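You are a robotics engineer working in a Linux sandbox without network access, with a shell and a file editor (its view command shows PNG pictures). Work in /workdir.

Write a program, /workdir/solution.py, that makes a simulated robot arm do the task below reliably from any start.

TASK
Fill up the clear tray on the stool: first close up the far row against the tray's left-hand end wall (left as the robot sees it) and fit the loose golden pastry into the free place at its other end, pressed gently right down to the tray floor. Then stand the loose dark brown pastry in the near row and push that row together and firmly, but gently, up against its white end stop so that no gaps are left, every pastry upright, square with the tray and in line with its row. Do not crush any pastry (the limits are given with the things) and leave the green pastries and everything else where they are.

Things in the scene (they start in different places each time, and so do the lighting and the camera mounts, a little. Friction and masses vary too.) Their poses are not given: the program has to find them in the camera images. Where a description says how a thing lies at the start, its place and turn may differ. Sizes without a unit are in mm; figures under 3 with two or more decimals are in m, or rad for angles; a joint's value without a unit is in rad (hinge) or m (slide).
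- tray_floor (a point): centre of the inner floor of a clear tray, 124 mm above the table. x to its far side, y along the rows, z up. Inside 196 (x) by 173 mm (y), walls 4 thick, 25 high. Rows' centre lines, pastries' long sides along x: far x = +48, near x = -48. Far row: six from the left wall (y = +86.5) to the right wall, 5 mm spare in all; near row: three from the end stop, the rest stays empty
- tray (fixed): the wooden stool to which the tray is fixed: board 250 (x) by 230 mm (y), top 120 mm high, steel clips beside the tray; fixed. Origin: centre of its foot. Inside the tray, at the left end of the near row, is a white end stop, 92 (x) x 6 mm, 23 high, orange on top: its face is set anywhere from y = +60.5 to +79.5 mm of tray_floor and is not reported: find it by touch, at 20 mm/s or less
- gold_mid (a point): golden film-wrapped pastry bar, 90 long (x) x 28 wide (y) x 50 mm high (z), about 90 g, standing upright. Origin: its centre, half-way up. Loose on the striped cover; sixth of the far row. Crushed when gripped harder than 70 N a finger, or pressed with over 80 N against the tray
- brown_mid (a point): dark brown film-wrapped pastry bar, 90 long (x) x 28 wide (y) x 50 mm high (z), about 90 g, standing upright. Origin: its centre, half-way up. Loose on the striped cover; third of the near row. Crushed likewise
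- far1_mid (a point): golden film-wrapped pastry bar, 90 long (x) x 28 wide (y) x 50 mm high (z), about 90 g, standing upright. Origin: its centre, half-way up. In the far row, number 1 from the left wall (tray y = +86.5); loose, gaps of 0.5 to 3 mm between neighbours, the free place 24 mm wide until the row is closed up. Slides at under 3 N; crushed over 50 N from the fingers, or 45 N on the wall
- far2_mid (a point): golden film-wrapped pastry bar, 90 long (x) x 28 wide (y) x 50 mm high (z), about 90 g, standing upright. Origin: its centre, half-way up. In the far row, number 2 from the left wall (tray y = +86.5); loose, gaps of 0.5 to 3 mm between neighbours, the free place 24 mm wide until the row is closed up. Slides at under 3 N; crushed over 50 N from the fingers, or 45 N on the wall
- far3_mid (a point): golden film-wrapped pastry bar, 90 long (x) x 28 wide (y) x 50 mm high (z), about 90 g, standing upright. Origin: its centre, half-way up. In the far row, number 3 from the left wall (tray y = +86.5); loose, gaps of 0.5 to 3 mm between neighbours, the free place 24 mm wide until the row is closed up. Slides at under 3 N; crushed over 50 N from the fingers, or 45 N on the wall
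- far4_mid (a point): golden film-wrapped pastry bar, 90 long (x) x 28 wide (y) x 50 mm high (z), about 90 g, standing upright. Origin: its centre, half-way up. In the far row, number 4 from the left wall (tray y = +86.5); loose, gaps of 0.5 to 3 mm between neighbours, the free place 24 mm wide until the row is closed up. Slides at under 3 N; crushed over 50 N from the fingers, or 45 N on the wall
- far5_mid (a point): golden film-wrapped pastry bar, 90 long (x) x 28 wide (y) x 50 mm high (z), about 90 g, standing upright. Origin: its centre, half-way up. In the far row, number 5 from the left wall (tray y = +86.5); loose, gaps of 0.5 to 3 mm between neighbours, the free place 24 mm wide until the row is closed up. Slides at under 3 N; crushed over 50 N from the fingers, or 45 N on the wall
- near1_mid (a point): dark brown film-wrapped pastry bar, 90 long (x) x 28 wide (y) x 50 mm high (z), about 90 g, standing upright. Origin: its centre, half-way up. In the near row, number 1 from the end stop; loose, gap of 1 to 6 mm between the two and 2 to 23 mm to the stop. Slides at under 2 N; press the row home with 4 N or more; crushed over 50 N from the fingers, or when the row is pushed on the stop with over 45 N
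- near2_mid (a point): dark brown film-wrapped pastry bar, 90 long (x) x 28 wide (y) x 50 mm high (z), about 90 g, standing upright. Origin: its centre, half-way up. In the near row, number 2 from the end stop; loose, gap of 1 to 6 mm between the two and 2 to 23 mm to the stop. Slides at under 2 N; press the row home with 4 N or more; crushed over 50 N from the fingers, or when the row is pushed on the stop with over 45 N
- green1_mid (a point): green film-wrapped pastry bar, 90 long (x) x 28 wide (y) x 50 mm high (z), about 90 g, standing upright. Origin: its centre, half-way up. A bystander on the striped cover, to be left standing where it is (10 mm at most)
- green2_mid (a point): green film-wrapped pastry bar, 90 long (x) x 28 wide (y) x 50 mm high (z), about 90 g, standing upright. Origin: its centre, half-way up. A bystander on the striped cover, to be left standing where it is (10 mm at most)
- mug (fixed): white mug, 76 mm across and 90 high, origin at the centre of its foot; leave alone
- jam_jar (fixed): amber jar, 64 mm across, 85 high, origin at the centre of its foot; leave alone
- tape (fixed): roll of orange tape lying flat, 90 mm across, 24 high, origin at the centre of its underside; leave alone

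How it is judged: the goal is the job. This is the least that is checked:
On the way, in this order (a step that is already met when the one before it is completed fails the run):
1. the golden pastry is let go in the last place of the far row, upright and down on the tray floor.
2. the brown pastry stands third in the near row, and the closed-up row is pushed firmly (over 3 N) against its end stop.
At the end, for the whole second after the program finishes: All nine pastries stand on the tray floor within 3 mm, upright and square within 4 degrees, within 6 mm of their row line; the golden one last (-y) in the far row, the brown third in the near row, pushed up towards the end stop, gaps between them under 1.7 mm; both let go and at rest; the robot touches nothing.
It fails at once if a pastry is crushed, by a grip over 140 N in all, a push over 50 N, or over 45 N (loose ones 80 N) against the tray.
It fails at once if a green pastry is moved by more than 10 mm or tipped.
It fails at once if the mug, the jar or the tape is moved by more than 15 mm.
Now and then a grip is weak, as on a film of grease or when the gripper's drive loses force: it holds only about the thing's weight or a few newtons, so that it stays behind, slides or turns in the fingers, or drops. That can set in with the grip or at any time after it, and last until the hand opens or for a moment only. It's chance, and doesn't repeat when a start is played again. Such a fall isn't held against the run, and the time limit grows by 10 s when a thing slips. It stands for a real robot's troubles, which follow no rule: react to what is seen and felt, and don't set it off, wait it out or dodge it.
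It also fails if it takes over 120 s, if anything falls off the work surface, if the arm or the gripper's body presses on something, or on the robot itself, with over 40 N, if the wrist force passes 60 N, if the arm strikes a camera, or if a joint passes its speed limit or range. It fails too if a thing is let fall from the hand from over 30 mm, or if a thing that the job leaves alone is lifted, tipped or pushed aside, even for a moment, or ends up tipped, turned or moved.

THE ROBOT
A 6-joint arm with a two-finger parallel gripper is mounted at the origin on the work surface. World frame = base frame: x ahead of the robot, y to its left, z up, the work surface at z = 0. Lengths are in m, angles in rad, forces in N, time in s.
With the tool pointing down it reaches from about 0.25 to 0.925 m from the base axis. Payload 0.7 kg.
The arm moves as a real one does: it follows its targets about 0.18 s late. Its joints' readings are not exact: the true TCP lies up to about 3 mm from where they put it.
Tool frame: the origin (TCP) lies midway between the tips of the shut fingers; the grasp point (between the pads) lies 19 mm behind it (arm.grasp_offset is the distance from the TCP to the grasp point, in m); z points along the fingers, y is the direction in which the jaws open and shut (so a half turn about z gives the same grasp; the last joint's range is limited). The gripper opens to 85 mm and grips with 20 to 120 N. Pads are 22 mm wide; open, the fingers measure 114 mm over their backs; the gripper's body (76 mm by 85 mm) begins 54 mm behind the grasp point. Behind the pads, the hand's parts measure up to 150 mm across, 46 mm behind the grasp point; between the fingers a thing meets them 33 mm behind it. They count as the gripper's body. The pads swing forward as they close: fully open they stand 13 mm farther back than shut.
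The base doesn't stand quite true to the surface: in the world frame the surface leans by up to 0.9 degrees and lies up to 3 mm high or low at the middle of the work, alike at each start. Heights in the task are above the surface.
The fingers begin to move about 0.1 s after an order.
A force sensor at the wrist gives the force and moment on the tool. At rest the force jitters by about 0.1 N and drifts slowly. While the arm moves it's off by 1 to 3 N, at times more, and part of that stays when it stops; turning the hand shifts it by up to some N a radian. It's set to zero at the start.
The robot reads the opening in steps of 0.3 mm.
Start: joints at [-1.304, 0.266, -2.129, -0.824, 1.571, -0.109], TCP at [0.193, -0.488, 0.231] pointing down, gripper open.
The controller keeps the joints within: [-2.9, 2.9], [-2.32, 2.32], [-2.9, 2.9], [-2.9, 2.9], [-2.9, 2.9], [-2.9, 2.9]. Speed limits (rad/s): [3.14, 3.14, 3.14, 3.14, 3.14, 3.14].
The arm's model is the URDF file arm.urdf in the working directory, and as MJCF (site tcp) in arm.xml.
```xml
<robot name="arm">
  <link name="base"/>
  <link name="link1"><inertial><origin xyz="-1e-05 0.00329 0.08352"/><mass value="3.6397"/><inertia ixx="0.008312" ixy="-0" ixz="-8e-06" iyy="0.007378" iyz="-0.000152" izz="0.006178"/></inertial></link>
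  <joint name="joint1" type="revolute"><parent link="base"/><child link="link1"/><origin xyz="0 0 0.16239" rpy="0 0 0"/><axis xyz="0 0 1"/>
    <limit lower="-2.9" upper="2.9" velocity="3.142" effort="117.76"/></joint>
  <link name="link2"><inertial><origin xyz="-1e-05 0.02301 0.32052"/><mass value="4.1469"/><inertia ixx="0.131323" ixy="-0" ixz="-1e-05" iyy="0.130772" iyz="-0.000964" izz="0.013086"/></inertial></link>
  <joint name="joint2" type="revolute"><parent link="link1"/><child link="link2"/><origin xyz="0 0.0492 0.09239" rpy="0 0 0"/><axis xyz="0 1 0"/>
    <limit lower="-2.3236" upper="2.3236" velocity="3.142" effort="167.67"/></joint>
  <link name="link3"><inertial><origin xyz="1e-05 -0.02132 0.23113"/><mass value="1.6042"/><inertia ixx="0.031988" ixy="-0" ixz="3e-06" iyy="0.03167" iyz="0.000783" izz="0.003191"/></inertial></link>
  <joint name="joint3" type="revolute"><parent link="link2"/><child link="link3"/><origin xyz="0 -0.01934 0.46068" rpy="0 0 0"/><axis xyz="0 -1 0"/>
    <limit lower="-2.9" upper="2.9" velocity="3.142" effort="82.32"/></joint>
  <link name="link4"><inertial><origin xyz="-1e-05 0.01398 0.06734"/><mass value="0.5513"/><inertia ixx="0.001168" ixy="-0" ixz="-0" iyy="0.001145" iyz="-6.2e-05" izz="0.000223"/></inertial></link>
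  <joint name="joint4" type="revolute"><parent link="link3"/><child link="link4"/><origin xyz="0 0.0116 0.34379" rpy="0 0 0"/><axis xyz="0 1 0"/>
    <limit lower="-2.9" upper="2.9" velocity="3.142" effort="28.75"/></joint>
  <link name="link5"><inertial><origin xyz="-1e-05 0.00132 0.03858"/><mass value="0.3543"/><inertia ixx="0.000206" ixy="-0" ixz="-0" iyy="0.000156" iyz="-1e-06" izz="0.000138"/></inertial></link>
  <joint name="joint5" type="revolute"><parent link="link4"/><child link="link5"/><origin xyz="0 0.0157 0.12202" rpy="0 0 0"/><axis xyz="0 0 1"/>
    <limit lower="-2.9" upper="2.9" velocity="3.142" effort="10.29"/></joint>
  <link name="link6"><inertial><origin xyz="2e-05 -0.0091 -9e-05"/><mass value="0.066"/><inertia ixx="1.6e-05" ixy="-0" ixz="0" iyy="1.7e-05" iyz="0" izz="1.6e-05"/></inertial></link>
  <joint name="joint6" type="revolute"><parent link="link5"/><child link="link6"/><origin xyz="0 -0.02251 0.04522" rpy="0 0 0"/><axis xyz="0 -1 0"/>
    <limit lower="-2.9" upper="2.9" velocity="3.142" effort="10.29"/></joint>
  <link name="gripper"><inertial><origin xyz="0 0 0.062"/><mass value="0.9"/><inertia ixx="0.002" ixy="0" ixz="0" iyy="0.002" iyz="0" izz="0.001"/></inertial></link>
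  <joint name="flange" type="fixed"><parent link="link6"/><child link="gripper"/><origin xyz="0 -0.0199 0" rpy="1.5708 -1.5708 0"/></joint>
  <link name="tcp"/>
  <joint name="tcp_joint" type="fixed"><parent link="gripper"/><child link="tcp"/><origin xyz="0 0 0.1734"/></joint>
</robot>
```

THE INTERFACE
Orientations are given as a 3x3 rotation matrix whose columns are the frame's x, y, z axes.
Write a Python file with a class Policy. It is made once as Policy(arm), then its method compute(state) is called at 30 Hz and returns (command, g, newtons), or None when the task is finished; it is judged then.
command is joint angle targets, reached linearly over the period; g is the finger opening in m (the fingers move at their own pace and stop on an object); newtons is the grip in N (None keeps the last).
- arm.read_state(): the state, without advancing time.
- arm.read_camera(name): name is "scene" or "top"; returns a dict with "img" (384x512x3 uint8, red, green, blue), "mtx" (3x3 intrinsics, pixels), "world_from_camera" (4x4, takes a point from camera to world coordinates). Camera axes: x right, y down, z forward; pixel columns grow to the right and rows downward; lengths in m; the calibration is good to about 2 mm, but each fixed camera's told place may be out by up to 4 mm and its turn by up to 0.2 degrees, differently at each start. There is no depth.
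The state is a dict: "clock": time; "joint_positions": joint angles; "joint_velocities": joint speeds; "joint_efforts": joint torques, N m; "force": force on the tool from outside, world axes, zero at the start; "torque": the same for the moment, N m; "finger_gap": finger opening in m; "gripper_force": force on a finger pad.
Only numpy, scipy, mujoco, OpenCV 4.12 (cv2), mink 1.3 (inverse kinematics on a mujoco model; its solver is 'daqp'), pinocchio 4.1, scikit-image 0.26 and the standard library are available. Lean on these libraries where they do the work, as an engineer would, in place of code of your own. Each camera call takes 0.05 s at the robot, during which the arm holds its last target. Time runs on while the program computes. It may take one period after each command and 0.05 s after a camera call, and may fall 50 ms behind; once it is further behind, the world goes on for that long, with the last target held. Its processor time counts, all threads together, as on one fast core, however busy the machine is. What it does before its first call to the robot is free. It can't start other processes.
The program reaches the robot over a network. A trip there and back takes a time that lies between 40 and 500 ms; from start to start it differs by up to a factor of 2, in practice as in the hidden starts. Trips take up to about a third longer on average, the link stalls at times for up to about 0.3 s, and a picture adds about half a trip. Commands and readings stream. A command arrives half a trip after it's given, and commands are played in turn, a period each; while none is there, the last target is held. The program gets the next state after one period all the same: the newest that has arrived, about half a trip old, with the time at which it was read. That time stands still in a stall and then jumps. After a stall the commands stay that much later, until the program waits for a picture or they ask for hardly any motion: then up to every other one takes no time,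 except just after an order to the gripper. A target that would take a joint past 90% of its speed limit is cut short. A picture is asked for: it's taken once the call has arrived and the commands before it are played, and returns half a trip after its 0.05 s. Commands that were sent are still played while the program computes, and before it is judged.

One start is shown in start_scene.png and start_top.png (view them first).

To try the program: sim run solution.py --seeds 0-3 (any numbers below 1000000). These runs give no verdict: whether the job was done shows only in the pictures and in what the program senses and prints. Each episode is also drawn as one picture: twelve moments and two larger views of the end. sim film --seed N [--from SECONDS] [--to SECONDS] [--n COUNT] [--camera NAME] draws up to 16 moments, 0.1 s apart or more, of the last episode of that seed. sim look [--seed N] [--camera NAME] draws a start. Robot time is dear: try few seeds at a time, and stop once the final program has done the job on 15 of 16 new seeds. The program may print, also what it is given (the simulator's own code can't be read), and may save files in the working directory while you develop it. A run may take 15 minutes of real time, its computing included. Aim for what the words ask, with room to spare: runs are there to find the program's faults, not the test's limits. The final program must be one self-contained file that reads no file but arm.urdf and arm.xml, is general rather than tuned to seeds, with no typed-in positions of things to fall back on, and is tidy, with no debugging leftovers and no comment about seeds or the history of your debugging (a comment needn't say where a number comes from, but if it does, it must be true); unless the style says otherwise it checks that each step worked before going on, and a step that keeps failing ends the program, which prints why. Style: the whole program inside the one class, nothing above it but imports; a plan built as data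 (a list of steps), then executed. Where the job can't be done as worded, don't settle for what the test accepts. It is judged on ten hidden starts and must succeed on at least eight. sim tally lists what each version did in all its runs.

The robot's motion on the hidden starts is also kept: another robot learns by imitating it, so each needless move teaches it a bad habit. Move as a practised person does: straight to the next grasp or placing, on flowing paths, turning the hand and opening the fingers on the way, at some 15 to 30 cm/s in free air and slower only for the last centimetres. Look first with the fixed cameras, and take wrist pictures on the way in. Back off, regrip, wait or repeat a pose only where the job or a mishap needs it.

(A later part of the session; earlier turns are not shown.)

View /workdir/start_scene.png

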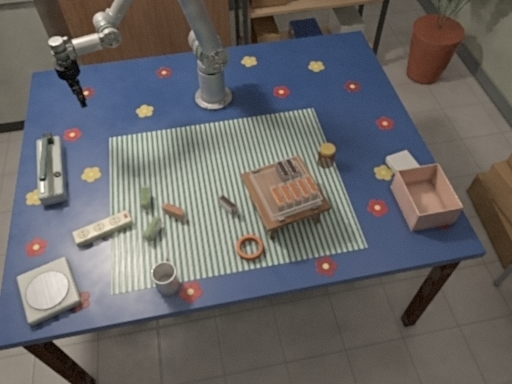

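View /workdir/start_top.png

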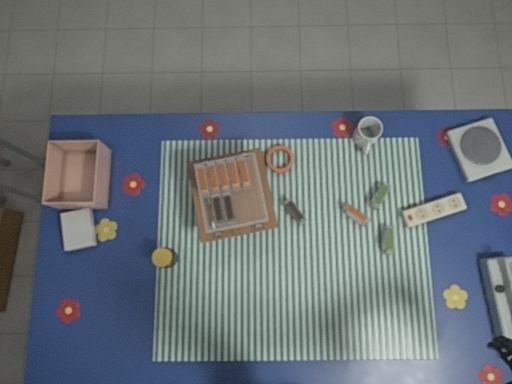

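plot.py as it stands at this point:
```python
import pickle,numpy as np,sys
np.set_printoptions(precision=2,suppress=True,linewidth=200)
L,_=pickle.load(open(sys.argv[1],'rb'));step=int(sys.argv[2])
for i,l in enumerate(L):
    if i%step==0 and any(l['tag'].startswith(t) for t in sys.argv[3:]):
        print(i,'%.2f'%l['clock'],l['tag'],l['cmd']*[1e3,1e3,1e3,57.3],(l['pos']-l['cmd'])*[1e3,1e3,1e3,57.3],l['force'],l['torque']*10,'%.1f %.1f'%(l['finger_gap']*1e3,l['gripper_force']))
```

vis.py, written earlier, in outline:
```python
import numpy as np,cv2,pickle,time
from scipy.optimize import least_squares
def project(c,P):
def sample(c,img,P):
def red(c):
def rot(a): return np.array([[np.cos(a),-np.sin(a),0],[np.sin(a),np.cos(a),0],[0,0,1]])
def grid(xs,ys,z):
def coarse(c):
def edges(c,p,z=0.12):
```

```bash
cd /workdir; cat > exp2_body.py <<'E'
class Policy(Base):
    def run(s):
        a=np.radians(-8.41)
        def T(x,y,z): return [0.55998+np.cos(a)*x-np.sin(a)*y,0.26394+np.sin(a)*x+np.cos(a)*y,0.1246+z,a]
        ex=np.array([np.cos(a),np.sin(a),0]);ey=np.array([-np.sin(a),np.cos(a),0])
        s.g=0.055;s.tag='pick'
        yield from s.move([0.515,-0.103,0.10,-0.559]); yield from s.move([0.515,-0.103,0.032,-0.559]); yield from s.wait(.4)
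        s.tag='close';s.g=0.0;yield from s.wait(1.3)
        s.tag='lift';yield from s.move([0.515,-0.103,0.24,-0.559])
        yield from s.move(T(.048,-.083,.11));yield from s.move(T(.048,-.083,.034+.030),.1);yield from s.wait(.6);s.snap()
        s.tag='push';print((yield from s.guard(ey,.022,.003,4)));s.tag='pushhold';yield from s.wait(.8);s.snap()
        s.tag='back';yield from s.move(s.pos-np.r_[ey*.002,0]);yield from s.wait(.5)
        s.tag='down';print((yield from s.guard([0,0,-1],.02,.003,3)));s.tag='downhold';yield from s.wait(.7)
        yield from s.move(s.pos+[0,0,.002,0]);yield from s.wait(.5)
        s.tag='xt';print((yield from s.guard(ex,.012,.003,3)));s.tag='xthold';yield from s.wait(.7)
        yield from s.move(s.pos-np.r_[ex*.005,0]);yield from s.wait(.5)
        s.tag='p2';print((yield from s.guard(ey,.008,.003,4)));s.tag='p2hold';yield from s.wait(.8)
        yield from s.move(s.pos-np.r_[ey*.0025,0]);yield from s.wait(.5)
        s.tag='open';s.g=0.034;yield from s.wait(1)
        yield from s.move(s.pos+[0,0,.006,0]);s.g=0;yield from s.wait(1)
        s.tag='press';print((yield from s.guard([0,0,-1],.02,.003,3)));s.tag='presshold';yield from s.wait(.7)
        s.tag='away';yield from s.move(s.pos+[0,0,.06,0]);yield from s.move([.4,-.1,.25,a]);s.snap()
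E
cat exp_base.py exp2_body.py > exp2.py; sim run exp2.py --seeds 0;python plot.py log.pkl 4 close push back down xt p2 open press
```

```text
seed 0: ran (43.86 s)
  peaks (forces smoothed over 0.04 s; joint_speed as a share of its limit): {'wrist_N': 26.62, 'joint_speed': 0.2}
  printed:
    True
    True
    True
    True
    True
seed 0 drawn, picture: /workdir/pics/film_18_0.png
1 run
148 4.84 close [ 515.   -103.     32.    -32.03] [ 1.44 -0.61  1.22 -0.02] [-1.24  0.06 -0.13] [-0.02  0.5   0.15] 55.1 0.0
152 4.96 close [ 515.   -103.     32.    -32.03] [ 1.14 -0.53  1.03 -0.02] [-1.2  -0.02 -0.12] [-0.    0.47  0.08] 55.1 0.0
156 5.11 close [ 515.   -103.     32.    -32.03] [ 0.66 -0.36  0.75 -0.02] [-1.38 -0.26 -0.05] [-0.03  0.47  0.08] 44.2 0.0
160 5.23 close [ 515.   -103.     32.    -32.03] [ 0.69 -0.34  0.8  -0.01] [-0.79 -0.4   2.74] [-0.12  0.14  0.05] 26.8 46.6
164 5.38 close [ 515.   -103.     32.    -32.03] [ 0.79 -0.16  0.75  0.01] [-1.19 -0.38  1.29] [-0.48  0.77  0.14] 26.8 46.6
168 5.47 close [ 515.   -103.     32.    -32.03] [ 0.8  -0.15  0.76  0.01] [-1.26 -0.58  1.35] [-0.59  0.77  0.11] 26.8 46.6
172 5.64 close [ 515.   -103.     32.    -32.03] [ 0.8  -0.14  0.73  0.01] [-2.42 -0.39  5.9 ] [-0.07  3.06  0.07] 26.8 47.2
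176 5.77 close [ 515.   -103.     32.    -32.03] [ 0.8  -0.15  0.72  0.01] [-2.46 -0.42  5.75] [-0.14  3.04  0.1 ] 26.8 47.2
180 5.91 close [ 515.   -103.     32.    -32.03] [ 0.8  -0.14  0.73  0.01] [-2.53 -0.26  5.85] [-0.06  3.01  0.12] 26.8 47.2
336 11.11 push [595.34 174.91 188.6   -8.41] [ 0.15 -0.06  0.39 -0.  ] [-1.92 -0.41 -0.87] [-0.13  0.58  0.15] 26.8 46.4
340 11.97 push [595.4  175.31 188.6   -8.41] [-0.08 -0.49 -0.21  0.  ] [-1.69 -0.74 -0.93] [-0.1   0.56  0.14] 26.8 46.4
344 12.12 push [595.46 175.7  188.6   -8.41] [-0.14 -0.88 -0.21  0.  ] [-1.57 -0.44 -0.94] [-0.11  0.54  0.19] 26.8 46.4
348 12.24 push [595.51 176.1  188.6   -8.41] [-0.2  -1.29 -0.21 -0.  ] [-1.72 -0.48 -0.99] [-0.16  0.66  0.12] 26.8 46.4
352 12.37 push [595.57 176.49 188.6   -8.41] [-0.32 -1.44 -0.21 -0.01] [-1.6  -0.44 -0.81] [-0.09  0.63  0.17] 26.8 46.4
356 12.51 push [595.63 176.89 188.6   -8.41] [-0.54 -1.29 -0.21  0.  ] [-1.66 -0.25 -0.88] [-0.15  0.61  0.14] 26.8 46.4
360 12.65 push [595.69 177.29 188.6   -8.41] [-0.78 -1.24 -0.6   0.01] [-1.59 -0.42 -0.65] [-0.13  0.49  0.14] 26.8 46.4
364 12.77 push [595.75 177.68 188.6   -8.41] [-0.94 -1.36 -0.83  0.01] [-1.63 -0.55 -0.69] [-0.09  0.56  0.12] 26.8 46.4
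368 12.88 push [595.81 178.08 188.6   -8.41] [-1.11 -1.45 -0.91  0.  ] [-1.6  -0.38 -0.63] [-0.11  0.44  0.12] 26.8 46.4
372 13.05 push [595.87 178.47 188.6   -8.41] [-1.29 -1.46 -1.01  0.  ] [-1.77 -0.65 -0.81] [-0.15  0.69  0.12] 26.8 46.4
376 13.18 push [595.92 178.87 188.6   -8.41] [-0.52 -1.31 -0.34 -0.  ] [-1.72 -0.36 -0.65] [-0.09  0.56  0.09] 26.8 46.4
380 13.32 push [595.98 179.26 188.6   -8.41] [-0.33 -1.23 -0.13 -0.  ] [-1.59 -0.87 -0.78] [-0.17  0.66  0.14] 26.8 46.4
384 13.39 push [596.04 179.66 188.6   -8.41] [-0.3  -1.39 -0.1   0.  ] [-1.59 -0.64 -0.63] [-0.16  0.61  0.09] 26.8 46.4
388 13.57 push [596.1  180.06 188.6   -8.41] [-0.21 -1.25 -0.03 -0.  ] [-2.17 -0.48 -0.75] [-0.11  0.68  0.15] 26.8 46.4
392 13.72 push [596.16 180.45 188.6   -8.41] [-0.19 -1.21  0.   -0.  ] [-1.97 -0.56 -0.8 ] [-0.17  0.6   0.15] 26.8 46.4
396 13.84 push [596.22 180.85 188.6   -8.41] [-0.18 -1.24  0.    0.  ] [-1.83 -0.66 -0.84] [-0.2   0.7   0.15] 26.8 46.4
400 13.95 push [596.28 181.24 188.6   -8.41] [-0.21 -1.37 -0.   -0.  ] [-2.13 -0.46 -0.66] [-0.18  0.73  0.15] 26.8 46.4
404 14.07 push [596.33 181.64 188.6   -8.41] [-0.21 -1.38 -0.01  0.  ] [-1.89 -0.37 -0.67] [-0.08  0.64  0.16] 26.8 46.4
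408 14.23 push [596.39 182.03 188.6   -8.41] [-0.21 -1.36 -0.02 -0.  ] [-1.95 -0.73 -0.54] [-0.36  0.78  0.23] 26.8 46.4
412 14.35 push [596.45 182.43 188.6   -8.41] [-0.21 -1.4  -0.02 -0.  ] [-1.9  -0.83 -0.61] [-0.63  0.76  0.19] 26.8 46.4
416 14.50 push [596.51 182.83 188.6   -8.41] [-0.19 -1.33 -0.   -0.  ] [-1.89 -0.64 -0.65] [-0.7   0.71  0.15] 26.8 46.4
420 14.65 push [596.57 183.22 188.6   -8.41] [-0.19 -1.27 -0.01 -0.  ] [-1.94 -0.95 -0.8 ] [-0.74  0.71  0.12] 26.8 46.4
424 14.74 push [596.63 183.62 188.6   -8.41] [-0.19 -1.33 -0.   -0.  ] [-1.9  -0.91 -1.03] [-0.72  0.75  0.17] 26.8 46.4
428 14.92 push [596.68 184.01 188.6   -8.41] [-0.18 -1.21  0.    0.  ] [-1.72 -1.19 -0.83] [-1.03  0.72  0.17] 26.8 46.4
432 15.02 push [596.74 184.41 188.6   -8.41] [-0.21 -1.34 -0.01 -0.  ] [-2.13 -1.18 -0.82] [-1.16  0.83  0.19] 26.8 46.4
436 15.18 push [596.8  184.8  188.6   -8.41] [-0.18 -1.29  0.01 -0.  ] [-1.96 -1.07 -0.48] [-1.24  0.91  0.17] 26.8 46.4
440 15.29 push [596.86 185.2  188.6   -8.41] [-0.2  -1.41 -0.   -0.  ] [-2.02 -0.93 -0.66] [-1.24  0.78  0.12] 26.8 46.4
444 15.45 push [596.92 185.6  188.6   -8.41] [-0.18 -1.33  0.01 -0.  ] [-1.84 -1.21 -0.52] [-1.72  1.12  0.27] 26.8 46.4
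448 15.58 push [596.98 185.99 188.6   -8.41] [-0.19 -1.32 -0.02 -0.  ] [-1.89 -1.56 -0.74] [-1.88  0.95  0.1 ] 26.8 46.4
452 15.71 push [597.04 186.39 188.6   -8.41] [-0.19 -1.34 -0.03 -0.  ] [-1.65 -1.25 -0.55] [-1.73  0.77  0.16] 26.8 46.4
456 15.82 push [597.09 186.78 188.6   -8.41] [-0.2  -1.34 -0.01 -0.  ] [-1.85 -1.42 -0.67] [-1.73  0.84  0.09] 26.8 46.4
460 15.96 push [597.15 187.18 188.6   -8.41] [-0.21 -1.4  -0.01 -0.  ] [-1.9  -1.29 -0.79] [-1.8   0.87  0.17] 26.8 46.4
464 16.12 push [597.21 187.57 188.6   -8.41] [-0.18 -1.29 -0.   -0.  ] [-1.86 -1.23 -0.82] [-1.73  0.81  0.17] 26.8 46.4
468 16.24 push [597.27 187.97 188.6   -8.41] [-0.18 -1.24  0.   -0.  ] [-1.98 -1.37 -0.67] [-1.68  0.88  0.19] 26.8 46.4
472 16.34 push [597.33 188.36 188.6   -8.41] [-0.21 -1.35 -0.02 -0.  ] [-1.9  -1.67 -0.79] [-2.27  0.96  0.24] 26.8 46.4
476 16.51 push [597.39 188.76 188.6   -8.41] [-0.19 -1.3  -0.02 -0.  ] [-2.   -1.41 -0.79] [-2.23  0.87  0.17] 26.8 46.4
480 16.64 push [597.45 189.16 188.6   -8.41] [-0.19 -1.32 -0.02 -0.  ] [-2.   -1.33 -0.67] [-2.21  0.89  0.15] 26.8 46.4
484 16.78 push [597.5  189.55 188.6   -8.41] [-0.19 -1.27 -0.02 -0.  ] [-2.05 -1.54 -0.82] [-2.18  0.93  0.2 ] 26.8 46.3
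488 16.92 push [597.56 189.95 188.6   -8.41] [-0.19 -1.27 -0.02  0.  ] [-1.96 -1.64 -0.75] [-2.46  0.97  0.24] 26.8 46.4
492 17.05 push [597.62 190.34 188.6   -8.41] [-0.2  -1.33 -0.03 -0.  ] [-1.89 -1.97 -0.69] [-2.76  1.08  0.22] 26.8 46.3
496 17.17 push [597.68 190.74 188.6   -8.41] [-0.19 -1.34 -0.01 -0.  ] [-1.99 -1.85 -0.57] [-2.8   1.02  0.2 ] 26.8 46.3
500 17.32 push [597.74 191.13 188.6   -8.41] [-0.17 -1.55 -0.02 -0.01] [-2.2  -3.99 -0.23] [-6.93  1.81  0.75] 26.8 46.4
504 17.41 pushhold [597.77 191.33 188.6   -8.41] [-0.13 -1.71 -0.04 -0.03] [-2.27 -4.87 -0.12] [-9.01  2.13  1.1 ] 26.8 46.5
508 17.58 pushhold [597.77 191.33 188.6   -8.41] [ 0.03 -1.64 -0.06 -0.04] [-2.84 -6.96  0.33] [-13.19   2.73   1.84] 26.8 46.5
512 17.72 pushhold [597.77 191.33 188.6   -8.41] [ 0.09 -1.61 -0.13 -0.05] [-3.13 -7.48  0.2 ] [-15.     3.02   2.26] 26.8 46.6
516 17.82 pushhold [597.77 191.33 188.6   -8.41] [ 0.12 -1.6  -0.17 -0.06] [-2.78 -8.17  0.3 ] [-15.46   3.07   2.4 ] 26.8 46.6
520 17.98 pushhold [597.77 191.33 188.6   -8.41] [ 0.12 -1.6  -0.18 -0.07] [-3.08 -8.06  0.24] [-15.53   3.27   2.47] 26.8 46.6
524 18.11 pushhold [597.77 191.33 188.6   -8.41] [ 0.11 -1.61 -0.18 -0.07] [-2.98 -8.04  0.29] [-15.59   3.26   2.41] 26.8 46.6
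528 18.98 back [597.75 190.96 188.58  -8.42] [ 0.13 -1.22 -0.17 -0.06] [-3.24 -8.24  0.29] [-15.58   3.18   2.47] 26.8 46.6
532 19.12 back [597.65 189.01 188.48  -8.45] [ 0.22  0.73 -0.07 -0.02] [-2.91 -8.03  0.44] [-15.59   3.15   2.48] 26.8 46.6
536 19.23 back [597.59 187.76 188.42  -8.48] [ 0.29  1.98  0.   -0.  ] [-3.01 -7.87  0.58] [-15.6    3.23   2.41] 26.8 46.6
540 19.35 back [597.59 187.76 188.42  -8.48] [ 0.29  1.97  0.   -0.  ] [-3.02 -8.08  0.35] [-15.57   3.2    2.54] 26.8 46.6
544 19.48 back [597.59 187.76 188.42  -8.48] [ 0.3   1.97 -0.   -0.  ] [-3.06 -8.14  0.1 ] [-15.59   3.21   2.48] 26.8 46.6
548 19.64 back [597.59 187.76 188.42  -8.48] [0.3  1.98 0.   0.05] [-2.48 -7.56  0.24] [-15.03   2.01   1.81] 26.8 46.5
552 19.76 down [597.59 187.76 188.32  -8.48] [0.3  2.   0.11 0.08] [-2.16 -7.67 -0.19] [-14.89   1.7    1.65] 26.8 46.5
556 19.90 down [597.59 187.76 187.92  -8.48] [0.3  1.98 0.5  0.08] [-2.35 -7.63 -0.03] [-14.8    1.53   1.51] 26.8 46.5
560 20.04 down [597.59 187.76 187.52  -8.48] [0.3  1.97 0.9  0.08] [-2.18 -7.67  0.21] [-14.84   1.47   1.49] 26.8 46.5
564 20.18 down [597.59 187.76 187.12  -8.48] [0.3  1.97 1.31 0.08] [-1.84 -7.68  0.22] [-14.81   1.52   1.46] 26.8 46.5
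568 20.32 down [597.59 187.76 186.72  -8.48] [0.31 1.98 1.71 0.08] [-2.11 -7.78  0.24] [-14.85   1.56   1.45] 26.8 46.5
572 20.45 down [597.59 187.76 186.32  -8.48] [0.31 1.99 2.11 0.08] [-2.11 -7.69  0.14] [-14.9    1.53   1.54] 26.8 46.5
576 20.56 down [597.59 187.76 185.92  -8.48] [0.36 2.02 2.52 0.08] [-2.72 -7.4   0.22] [-14.24   2.77   2.14] 26.8 46.5
580 20.72 down [597.59 187.76 185.52  -8.48] [0.51 2.02 2.46 0.08] [-3.14 -8.    0.49] [-15.54   3.61   2.42] 26.8 46.6
584 20.86 down [597.59 187.76 185.12  -8.48] [0.65 2.03 2.58 0.1 ] [-3.33 -8.41  0.69] [-16.17   4.28   2.69] 26.8 46.6
588 20.93 down [597.59 187.76 184.72  -8.48] [0.73 2.05 2.82 0.1 ] [-3.58 -8.52  0.32] [-16.45   4.65   2.82] 26.8 46.6
592 21.09 down [597.59 187.76 184.32  -8.48] [0.89 2.04 2.89 0.1 ] [-3.75 -8.89  0.67] [-17.28   5.3    2.93] 26.8 46.6
596 21.23 down [597.59 187.76 183.92  -8.48] [1.06 2.   2.99 0.1 ] [-3.93 -9.16  0.81] [-18.     5.76   2.99] 26.8 46.6
600 21.38 down [597.59 187.76 183.52  -8.48] [1.23 1.99 3.11 0.1 ] [-4.04 -9.52  1.41] [-18.5    5.57   2.96] 26.8 46.6
604 21.51 down [597.59 187.76 183.12  -8.48] [1.27 1.98 3.18 0.1 ] [-3.64 -9.22  0.88] [-18.45   4.42   2.92] 26.8 46.6
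608 21.63 down [597.59 187.76 182.72  -8.48] [1.32 1.98 3.23 0.1 ] [-3.28 -9.53  0.68] [-18.62   4.08   2.88] 26.8 46.6
612 21.76 down [597.59 187.76 182.32  -8.48] [1.34 1.97 3.26 0.1 ] [-3.29 -9.29  0.91] [-18.61   3.93   2.92] 26.8 46.6
616 21.90 down [597.59 187.76 181.92  -8.48] [1.34 1.98 3.23 0.1 ] [-3.23 -9.4   0.88] [-18.64   3.82   2.94] 26.8 46.6
620 22.05 down [597.59 187.76 181.52  -8.48] [1.35 1.98 3.18 0.1 ] [-3.27 -9.5   1.03] [-18.66   3.84   2.86] 26.8 46.6
624 22.15 down [597.59 187.76 181.12  -8.48] [1.36 1.97 3.29 0.1 ] [-3.4  -9.4   0.74] [-18.68   3.69   2.84] 26.8 46.6
628 22.15 down [597.59 187.76 180.72  -8.48] [1.36 1.97 3.69 0.1 ] [-3.4  -9.4   0.74] [-18.68   3.69   2.84] 26.8 46.6
632 22.42 down [597.59 187.76 180.32  -8.48] [1.36 1.97 3.29 0.1 ] [-3.15 -9.52  0.93] [-18.61   3.66   2.9 ] 26.8 46.6
636 22.55 down [597.59 187.76 179.92  -8.48] [1.36 1.98 3.47 0.1 ] [-3.21 -9.56  0.6 ] [-18.6    3.71   2.87] 26.8 46.6
640 22.71 down [597.59 187.76 179.52  -8.48] [1.38 1.98 3.6  0.1 ] [-2.84 -9.48  0.91] [-18.69   3.7    2.84] 26.8 46.6
644 22.84 down [597.59 187.76 179.12  -8.48] [1.38 1.99 3.63 0.1 ] [-2.94 -9.53  0.82] [-18.59   3.67   2.9 ] 26.8 46.6
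648 22.98 down [597.59 187.76 178.72  -8.48] [1.38 1.97 3.6  0.1 ] [-3.15 -9.61  0.83] [-18.6    3.67   2.85] 26.8 46.6
652 23.05 down [597.59 187.76 178.32  -8.48] [1.38 1.97 3.78 0.1 ] [-3.29 -9.7   1.16] [-18.63   3.68   2.83] 26.8 46.6
656 23.25 down [597.59 187.76 177.92  -8.48] [1.39 1.97 3.59 0.1 ] [-3.14 -9.63  0.92] [-18.52   3.8    2.87] 26.8 46.6
660 23.36 down [597.59 187.76 177.52  -8.48] [1.38 1.99 3.67 0.1 ] [-3.08 -9.64  0.96] [-18.64   3.76   2.82] 26.8 46.6
664 23.50 down [597.59 187.76 177.12  -8.48] [1.38 2.   3.63 0.1 ] [-3.05 -9.54  0.86] [-18.45   3.71   2.86] 26.8 46.6
668 23.63 down [597.59 187.76 176.72  -8.48] [1.38 1.99 3.62 0.1 ] [-3.12 -9.85  0.88] [-18.49   3.73   2.87] 26.8 46.6
672 23.78 down [597.59 187.76 176.32  -8.48] [1.38 1.99 3.56 0.1 ] [-3.   -9.73  1.1 ] [-18.43   3.77   2.9 ] 26.8 46.6
676 23.92 down [597.59 187.76 175.92  -8.48] [1.39 1.99 3.58 0.1 ] [-3.22 -9.89  0.82] [-18.44   3.79   2.86] 26.8 46.6
680 24.05 down [597.59 187.76 175.52  -8.48] [1.39 1.99 3.57 0.1 ] [-3.11 -9.64  0.58] [-18.43   3.73   2.82] 26.8 46.6
684 24.06 down [597.59 187.76 175.12  -8.48] [1.38 2.   3.93 0.1 ] [-3.21 -9.79  0.6 ] [-18.41   3.7    2.85] 26.8 46.6
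688 24.28 down [597.59 187.76 174.72  -8.48] [1.4  1.97 3.67 0.1 ] [-2.92 -9.6   0.81] [-18.28   3.63   2.91] 26.8 46.6
692 24.41 down [597.59 187.76 174.32  -8.48] [1.39 1.98 3.69 0.1 ] [-3.16 -9.65  0.93] [-18.31   3.7    2.89] 26.8 46.6
696 24.58 down [597.59 187.76 173.92  -8.48] [1.4  1.99 3.64 0.1 ] [-3.03 -9.78  0.95] [-18.2    3.75   2.88] 26.8 46.6
700 24.69 down [597.59 187.76 173.52  -8.48] [1.39 2.   3.76 0.1 ] [-3.26 -9.66  0.92] [-18.18   3.72   2.82] 26.8 46.6
704 24.84 down [597.59 187.76 173.12  -8.48] [1.39 1.99 3.71 0.1 ] [-2.98 -9.52  1.09] [-18.18   3.75   2.88] 26.8 46.6
708 24.98 down [597.59 187.76 172.72  -8.48] [1.4  1.99 3.69 0.1 ] [-3.28 -9.68  0.99] [-18.08   3.71   2.92] 26.8 46.6
712 25.08 down [597.59 187.76 172.32  -8.48] [1.4  2.   3.77 0.1 ] [-3.34 -9.51  0.62] [-18.05   3.75   2.88] 26.8 46.7
716 25.22 down [597.59 187.76 171.92  -8.48] [1.4  1.99 3.77 0.1 ] [-3.17 -9.78  0.99] [-18.01   3.73   2.91] 26.8 46.7
720 25.38 down [597.59 187.76 171.52  -8.48] [1.41 1.99 3.7  0.1 ] [-3.22 -9.69  0.91] [-17.89   3.72   2.87] 26.8 46.7
724 25.50 downhold [597.59 187.76 171.32  -8.48] [1.44 2.01 3.67 0.1 ] [ -5.2  -10.12   3.33] [-18.89   7.49   3.23] 26.8 48.1
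728 25.65 downhold [597.59 187.76 171.32  -8.48] [1.5  2.01 3.65 0.11] [ -6.72 -11.12   5.75] [-19.9   10.58   3.34] 26.8 49.4
732 25.77 downhold [597.59 187.76 171.32  -8.48] [1.55 2.02 3.61 0.11] [ -8.52 -11.72   8.19] [-21.16  14.18   3.73] 26.8 50.5
736 25.78 downhold [597.59 187.76 171.32  -8.48] [1.55 2.01 3.6  0.11] [ -8.48 -11.7    8.25] [-21.21  14.34   3.73] 26.8 50.7
740 26.05 downhold [597.59 187.76 171.32  -8.48] [1.77 1.98 3.56 0.11] [-10.48 -12.84  11.5 ] [-22.63  18.11   4.1 ] 26.8 52.4
744 26.18 downhold [597.64 187.81 171.48  -8.47] [1.75 1.91 3.4  0.11] [-10.55 -12.87  11.62] [-22.78  18.41   4.1 ] 26.8 52.4
748 26.31 downhold [598.49 188.74 174.1   -8.42] [0.89 1.01 0.78 0.06] [-10.57 -13.13  11.47] [-22.79  18.35   4.05] 26.8 52.5
752 26.42 downhold [599.34 189.67 176.72  -8.37] [ 0.06  0.07 -1.83  0.01] [-10.56 -13.03  11.58] [-22.8   18.44   4.01] 26.8 52.4
756 26.58 downhold [599.39 189.73 176.88  -8.37] [-0.01  0.   -2.   -0.  ] [-10.88 -12.89  11.57] [-22.77  18.4    4.11] 26.8 52.4
760 26.72 downhold [599.39 189.73 176.88  -8.37] [-0.06  0.02 -2.01  0.  ] [ -7.17 -11.99  11.93] [-20.7   11.46   3.74] 26.8 53.0
764 26.83 downhold [599.39 189.73 176.88  -8.37] [-0.06  0.01 -1.97  0.  ] [ -7.64 -11.65  10.05] [-20.38  11.3    3.58] 26.8 52.8
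768 26.92 downhold [599.39 189.73 176.88  -8.37] [-0.06  0.02 -1.96  0.  ] [ -7.33 -11.58   9.07] [-20.1   10.67   3.46] 26.8 52.7
772 26.92 xt [599.79 189.67 176.88  -8.37] [-0.46  0.08 -1.96  0.  ] [ -7.33 -11.58   9.07] [-20.1   10.67   3.46] 26.8 52.7
776 27.24 xt [600.19 189.61 176.88  -8.37] [-0.86  0.13 -1.96  0.  ] [ -7.16 -11.26   8.63] [-20.01  10.1    3.41] 26.8 52.6
780 27.38 xt [600.58 189.55 176.88  -8.37] [-1.25  0.19 -1.96  0.  ] [ -7.25 -11.37   8.53] [-20.06  10.11   3.5 ] 26.8 52.6
784 27.49 xt [600.98 189.49 176.88  -8.37] [-1.64  0.24 -1.94  0.  ] [ -7.29 -11.37   8.24] [-20.19  10.84   3.51] 26.8 52.5
788 27.62 xt [601.37 189.43 176.88  -8.37] [-2.02  0.31 -1.93  0.  ] [ -7.84 -11.71   7.51] [-20.54  11.64   3.57] 26.8 52.2
792 27.77 xt [601.77 189.37 176.88  -8.37] [-2.4   0.37 -1.92  0.  ] [ -8.17 -11.59   6.49] [-20.96  12.33   3.62] 26.8 51.9
796 27.93 xt [602.16 189.32 176.88  -8.37] [-2.72  0.43 -1.87  0.02] [ -8.02 -12.02   4.45] [-21.51  11.63   3.52] 26.8 51.2
800 28.05 xt [602.56 189.26 176.88  -8.37] [-3.05  0.49 -1.82  0.03] [ -7.74 -12.14   3.08] [-22.18  11.08   3.41] 26.8 50.3
804 28.18 xt [602.96 189.2  176.88  -8.37] [-3.32  0.55 -1.72  0.04] [ -6.66 -11.79   1.12] [-21.77   9.42   3.26] 26.8 48.9
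808 28.32 xt [603.35 189.14 176.88  -8.37] [-3.5   0.64 -1.55  0.04] [ -6.28 -11.45  -0.53] [-22.1    9.01   3.24] 26.8 47.4
812 28.42 xt [603.75 189.08 176.88  -8.37] [-3.86  0.71 -1.56  0.05] [ -8.52 -12.16   1.72] [-23.24  12.98   3.12] 26.8 48.0
816 28.42 xt [604.14 189.02 176.88  -8.37] [-4.26  0.77 -1.56  0.05] [ -8.52 -12.16   1.72] [-23.24  12.98   3.12] 26.8 48.0
820 28.69 xthold [604.34 188.99 176.88  -8.37] [-4.35  0.79 -1.61  0.08] [-13.82 -13.93   5.8 ] [-25.66  23.62   3.2 ] 26.8 49.7
824 28.85 xthold [604.34 188.99 176.88  -8.37] [-4.32  0.8  -1.61  0.09] [-14.51 -13.87   6.38] [-25.64  25.65   3.19] 26.8 50.1
828 28.98 xthold [604.34 188.99 176.88  -8.37] [-4.28  0.79 -1.62  0.1 ] [-15.95 -14.45   7.5 ] [-26.8   28.31   3.34] 26.8 50.7
832 29.12 xthold [604.34 188.99 176.88  -8.37] [-4.22  0.79 -1.63  0.11] [-18.48 -15.13   9.47] [-27.69  33.4    3.43] 26.8 51.6
836 29.25 xthold [604.34 188.99 176.88  -8.37] [-4.16  0.79 -1.64  0.12] [-20.64 -15.54  10.85] [-28.83  36.73   3.42] 26.8 52.2
840 29.38 xthold [604.09 189.04 176.83  -8.36] [-3.9   0.75 -1.61  0.11] [-20.46 -16.03  10.77] [-28.99  37.24   3.42] 26.8 52.2
844 29.52 xthold [599.79 189.76 176.05  -8.31] [ 0.4   0.04 -0.82  0.06] [-20.68 -15.69  11.01] [-29.03  37.26   3.43] 26.8 52.2
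848 29.61 xthold [595.5  190.48 175.27  -8.25] [ 4.7  -0.68 -0.03  0.  ] [-20.39 -15.81  10.81] [-29.07  37.29   3.3 ] 26.8 52.2
852 29.77 xthold [595.24 190.52 175.23  -8.25] [ 4.95 -0.73  0.    0.  ] [-20.69 -15.79  10.94] [-29.1   37.34   3.45] 26.8 52.2
856 29.88 xthold [595.24 190.52 175.23  -8.25] [ 4.9  -0.73 -0.02  0.  ] [-17.31 -15.01  11.37] [-27.09  31.2    3.02] 26.8 52.4
860 30.03 xthold [595.24 190.52 175.23  -8.25] [ 4.62 -0.78 -0.19 -0.  ] [ -3.31 -10.66   7.12] [-18.87   4.27   1.7 ] 26.8 50.9
864 30.15 xthold [595.24 190.52 175.23  -8.25] [ 4.46 -0.79 -0.18 -0.05] [-0.31 -9.3   6.  ] [-16.64  -1.9    1.52] 26.8 49.8
868 30.15 p2 [595.3  190.92 175.23  -8.25] [ 4.41 -1.18 -0.18 -0.05] [-0.31 -9.3   6.  ] [-16.64  -1.9    1.52] 26.8 49.8
872 30.43 p2 [595.36 191.31 175.23  -8.25] [ 4.23 -1.59 -0.19 -0.07] [ 0.51 -8.78  5.81] [-15.63  -3.23   1.07] 26.8 49.7
876 30.57 p2 [595.42 191.71 175.23  -8.25] [ 4.16 -1.99 -0.18 -0.07] [ 0.51 -8.57  5.75] [-15.69  -3.22   1.03] 26.8 49.7
880 30.72 p2 [595.48 192.1  175.23  -8.25] [ 4.1  -2.4  -0.19 -0.09] [-0.15 -8.53  6.06] [-15.84  -2.18   1.52] 26.8 49.8
884 30.85 p2 [595.54 192.5  175.23  -8.25] [ 4.04 -2.78 -0.19 -0.12] [-0.05 -8.73  6.23] [-16.07  -1.64   1.94] 26.8 49.8
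888 30.97 p2 [595.59 192.89 175.23  -8.25] [ 3.97 -3.14 -0.18 -0.14] [  0.06 -10.98   6.53] [-20.24  -2.14   2.06] 26.8 50.0
892 31.11 p2 [595.65 193.29 175.23  -8.25] [ 3.9  -3.54 -0.18 -0.16] [  0.02 -11.89   6.87] [-21.5   -2.02   2.29] 26.8 50.2
896 31.24 p2 [595.71 193.69 175.23  -8.25] [ 3.82 -3.9  -0.17 -0.18] [  0.05 -12.66   7.12] [-23.34  -2.03   2.4 ] 26.8 50.4
900 31.34 p2hold [595.75 193.98 175.23  -8.25] [ 3.77 -4.2  -0.18 -0.2 ] [  0.01 -13.56   7.53] [-24.69  -2.26   2.54] 26.8 50.6
904 31.49 p2hold [595.75 193.98 175.23  -8.25] [ 3.76 -4.18 -0.17 -0.22] [  0.07 -14.65   7.93] [-26.68  -2.05   2.73] 26.8 50.9
908 31.65 p2hold [595.75 193.98 175.23  -8.25] [ 3.73 -4.17 -0.17 -0.24] [  0.03 -15.91   8.15] [-28.77  -2.04   2.94] 26.8 51.2
912 31.77 p2hold [595.75 193.98 175.23  -8.25] [ 3.73 -4.16 -0.16 -0.25] [  0.23 -16.1    8.36] [-29.51  -2.15   3.04] 26.8 51.3
916 31.82 p2hold [595.75 193.98 175.23  -8.25] [ 3.73 -4.15 -0.15 -0.25] [  0.26 -16.23   8.54] [-29.68  -2.1    3.13] 26.8 51.3
920 32.02 p2hold [595.75 193.98 175.23  -8.25] [ 3.74 -4.15 -0.14 -0.26] [ -0.02 -16.38   8.61] [-29.84  -1.87   3.08] 26.8 51.3
924 32.14 p2hold [595.85 193.8  175.22  -8.26] [ 3.63 -3.98 -0.15 -0.25] [  0.01 -16.39   8.52] [-29.81  -1.89   3.13] 26.8 51.3
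928 32.25 p2hold [597.44 190.66 175.15  -8.38] [ 2.04 -0.84 -0.08 -0.13] [  0.11 -16.31   8.42] [-29.75  -1.88   3.1 ] 26.8 51.3
932 32.43 p2hold [599.02 187.52 175.08  -8.5 ] [ 0.47  2.3   0.01 -0.01] [  0.09 -16.35   8.34] [-29.78  -1.88   3.14] 26.8 51.3
936 32.58 p2hold [599.12 187.34 175.07  -8.51] [ 0.37  2.48 -0.   -0.  ] [  0.08 -16.33   8.54] [-29.8   -1.93   3.16] 26.8 51.3
940 32.69 p2hold [599.12 187.34 175.07  -8.51] [ 0.36  2.48 -0.01 -0.  ] [ -0.34 -16.45   8.53] [-29.77  -1.85   3.15] 26.8 51.3
944 32.84 p2hold [599.12 187.34 175.07  -8.51] [ 0.39  2.42 -0.03  0.12] [ -0.87 -10.49   7.37] [-18.66  -0.56   1.5 ] 26.8 50.9
948 32.96 p2hold [599.12 187.34 175.07  -8.51] [ 0.41  2.4  -0.03  0.15] [-1.26 -9.74  6.95] [-17.05   0.08   1.11] 26.8 50.7
952 33.11 open [599.12 187.34 175.07  -8.51] [ 0.41  2.4  -0.02  0.17] [-1.59 -9.6   7.4 ] [-16.77   0.02   0.92] 26.8 50.7
956 33.25 open [599.12 187.34 175.07  -8.51] [ 0.41  2.39 -0.02  0.17] [-1.38 -9.46  7.39] [-16.79  -0.07   0.8 ] 26.8 50.7
960 33.38 open [599.12 187.34 175.07  -8.51] [-0.24  3.63 -0.4   0.18] [-1.36 -1.12  0.22] [-0.61  0.33  0.15] 33.5 0.0
964 33.46 open [599.12 187.34 175.07  -8.51] [-0.32  3.67 -0.45  0.22] [-1.61 -0.58  0.07] [-0.31  0.56  0.11] 34.1 0.0
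968 33.63 open [599.12 187.34 175.07  -8.51] [-0.06  2.85 -0.45  0.2 ] [-1.54 -0.34 -0.06] [-0.09  0.58  0.18] 34.1 0.0
972 33.77 open [599.12 187.34 175.07  -8.51] [ 0.34  1.39 -0.51  0.09] [-1.46 -0.49  0.02] [-0.14  0.61  0.14] 34.1 0.0
976 33.89 open [599.12 187.34 175.07  -8.51] [ 0.51  0.65 -0.54  0.03] [-1.66 -0.66  0.32] [-0.16  0.6   0.11] 34.1 0.0
980 34.01 open [599.18 187.38 175.64  -8.51] [ 0.58  0.28 -1.09  0.  ] [-1.64 -0.71  0.08] [-0.2   0.56  0.09] 34.1 0.0
984 34.14 open [599.5  187.59 178.61  -8.5 ] [ 0.28 -0.06 -4.07 -0.01] [-1.73 -0.76  0.13] [-0.17  0.63  0.19] 34.1 0.0
988 34.32 open [599.71 187.72 180.54  -8.5 ] [ 0.16 -0.22 -5.4  -0.01] [-1.68 -0.62 -0.36] [-0.12  0.61  0.13] 34.1 0.0
992 34.39 open [599.71 187.72 180.54  -8.5 ] [-0.07 -0.28 -4.97 -0.01] [-1.78 -0.62 -0.03] [-0.14  0.51  0.12] 34.1 0.0
996 34.57 open [599.71 187.72 180.54  -8.5 ] [-1.41 -0.56 -3.19 -0.01] [-1.99 -0.53  0.33] [-0.1   0.6   0.13] 34.1 0.0
1000 34.71 open [599.71 187.72 180.54  -8.5 ] [-2.08 -0.7  -2.19 -0.01] [-1.72 -0.44  0.31] [-0.09  0.56  0.18] 34.1 0.0
1004 34.85 open [599.71 187.72 180.54  -8.5 ] [-1.17 -0.5  -1.13 -0.01] [-1.57 -0.24 -0.08] [-0.09  0.53  0.16] 25.7 0.0
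1008 34.98 open [599.71 187.72 180.54  -8.5 ] [-0.55 -0.37 -0.56 -0.01] [-1.63 -0.49 -0.18] [-0.14  0.56  0.1 ] 5.7 0.0
1012 35.08 open [599.71 187.72 180.54  -8.5 ] [-0.31 -0.32 -0.35 -0.01] [-1.64 -0.51 -0.04] [-0.11  0.57  0.14] 0.0 0.0
1016 35.23 open [599.71 187.72 180.54  -8.5 ] [-0.1  -0.29 -0.19 -0.01] [-1.53 -0.5  -0.19] [-0.1   0.58  0.18] 0.0 0.0
1020 35.38 press [599.71 187.72 180.34  -8.5 ] [ 0.   -0.25  0.11 -0.01] [-1.66 -0.51  0.04] [-0.18  0.59  0.18] 0.0 0.0
1024 35.50 press [599.71 187.72 179.94  -8.5 ] [ 0.03 -0.25  0.53 -0.01] [-1.68 -0.55  0.01] [-0.18  0.61  0.15] 0.0 0.0
1028 35.61 press [599.71 187.72 179.54  -8.5 ] [ 0.05 -0.26  0.93 -0.02] [-1.76 -0.61 -0.26] [-0.15  0.59  0.12] 0.0 0.0
1032 35.77 press [599.71 187.72 179.14  -8.5 ] [ 0.06 -0.25  1.35 -0.01] [-1.82 -0.66 -0.01] [-0.16  0.55  0.09] 0.0 0.0
1036 35.92 press [599.71 187.72 178.74  -8.5 ] [ 0.04 -0.25  1.75 -0.01] [-1.86 -0.4  -0.05] [-0.11  0.62  0.21] 0.0 0.0
1040 36.05 press [599.71 187.72 178.34  -8.5 ] [ 0.04 -0.25  2.14 -0.01] [-1.67 -0.71 -0.26] [-0.14  0.63  0.19] 0.0 0.0
1044 36.12 press [599.71 187.72 177.94  -8.5 ] [ 0.05 -0.25  2.55 -0.02] [-1.74 -0.52 -0.09] [-0.1   0.65  0.14] 0.0 0.0
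1048 36.30 press [599.71 187.72 177.54  -8.5 ] [ 0.69 -0.12  3.45 -0.02] [-1.66 -0.39 -0.22] [-0.19  0.62  0.13] 0.0 0.0
1052 36.43 press [599.71 187.72 177.14  -8.5 ] [ 1.03 -0.03  4.13 -0.01] [-1.7  -0.49 -0.22] [-0.2   0.67  0.15] 0.0 0.0
1056 36.58 press [599.71 187.72 176.74  -8.5 ] [ 1.23  0.    3.73 -0.01] [-1.81 -0.35 -0.14] [-0.2   0.73  0.11] 0.0 0.0
1060 36.72 press [599.71 187.72 176.34  -8.5 ] [ 1.33  0.03  2.97 -0.01] [-1.96 -0.47 -0.08] [-0.14  0.71  0.14] 0.0 0.0
1064 36.85 press [599.71 187.72 175.94  -8.5 ] [ 0.79 -0.08  2.18 -0.01] [-1.92 -0.49  0.31] [-0.08  0.61  0.13] 0.0 0.0
1068 36.98 press [599.71 187.72 175.54  -8.5 ] [ 0.4  -0.16  1.71 -0.01] [-1.47 -0.17  0.24] [-0.17  0.58  0.15] 0.0 0.0
1072 37.12 press [599.71 187.72 175.14  -8.5 ] [ 0.24 -0.2   1.51 -0.01] [-1.6  -0.4  -0.11] [-0.08  0.56  0.1 ] 0.0 0.0
1076 37.23 press [599.71 187.72 174.74  -8.5 ] [ 0.16 -0.22  1.53 -0.01] [-1.61 -0.68  0.09] [-0.12  0.56  0.15] 0.0 0.0
1080 37.37 press [599.71 187.72 174.34  -8.5 ] [ 0.12 -0.23  1.46 -0.01] [-1.69 -0.55  0.31] [-0.22  0.55  0.13] 0.0 0.0
1084 37.52 press [599.71 187.72 173.94  -8.5 ] [ 0.09 -0.23  1.38 -0.01] [-1.59 -0.73  0.1 ] [-0.15  0.51  0.13] 0.0 0.0
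1088 37.63 press [599.71 187.72 173.54  -8.5 ] [ 0.09 -0.24  1.43 -0.01] [-1.44 -0.85  0.12] [-0.19  0.58  0.14] 0.0 0.0
1092 37.74 press [599.71 187.72 173.14  -8.5 ] [ 0.24 -0.2   1.74 -0.01] [-2.57 -0.82  1.94] [-0.33  1.85  0.12] -0.0 0.8
1096 37.92 presshold [599.71 187.72 173.04  -8.5 ] [ 0.53 -0.13  1.8  -0.03] [-3.36 -0.78  4.6 ] [-0.34  3.36  0.12] -0.0 2.2
1100 38.04 presshold [599.71 187.72 173.04  -8.5 ] [ 0.74 -0.08  1.78 -0.03] [-3.88 -0.7   6.6 ] [-0.42  4.48  0.13] -0.0 3.2
1104 38.16 presshold [599.71 187.72 173.04  -8.5 ] [ 0.96 -0.03  1.78 -0.03] [-4.04 -1.    7.55] [-0.49  5.16  0.13] -0.0 3.8
1108 38.30 presshold [599.71 187.72 173.04  -8.5 ] [ 1.12 -0.    1.78 -0.03] [-4.04 -0.9   8.01] [-0.5   5.51  0.13] 0.0 4.1
1112 38.42 presshold [599.71 187.72 173.04  -8.5 ] [ 1.14  0.01  1.77 -0.03] [-4.17 -0.8   8.48] [-0.54  5.65  0.07] 0.0 4.1
```

View /workdir/pics/film_18_0.png

```bash
cd /workdir; python -c "
import pickle,cv2,numpy as np
from vis import project
_,P=pickle.load(open('log.pkl','rb'))
rows=[]
for n in('top','scene'):
  r=[]
  for d in P:
    u,v=project(d[n],np.array([.58,.23,.18])).astype(int)
    r.append(cv2.resize(d[n]['img'][v-50:v+50,u-50:u+50],None,fx=6,fy=6,interpolation=cv2.INTER_CUBIC))
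  rows.append(np.hstack(r))
cv2.imwrite('z1.png',np.vstack(rows)[...,::-1])"
```

View /workdir/z1.png

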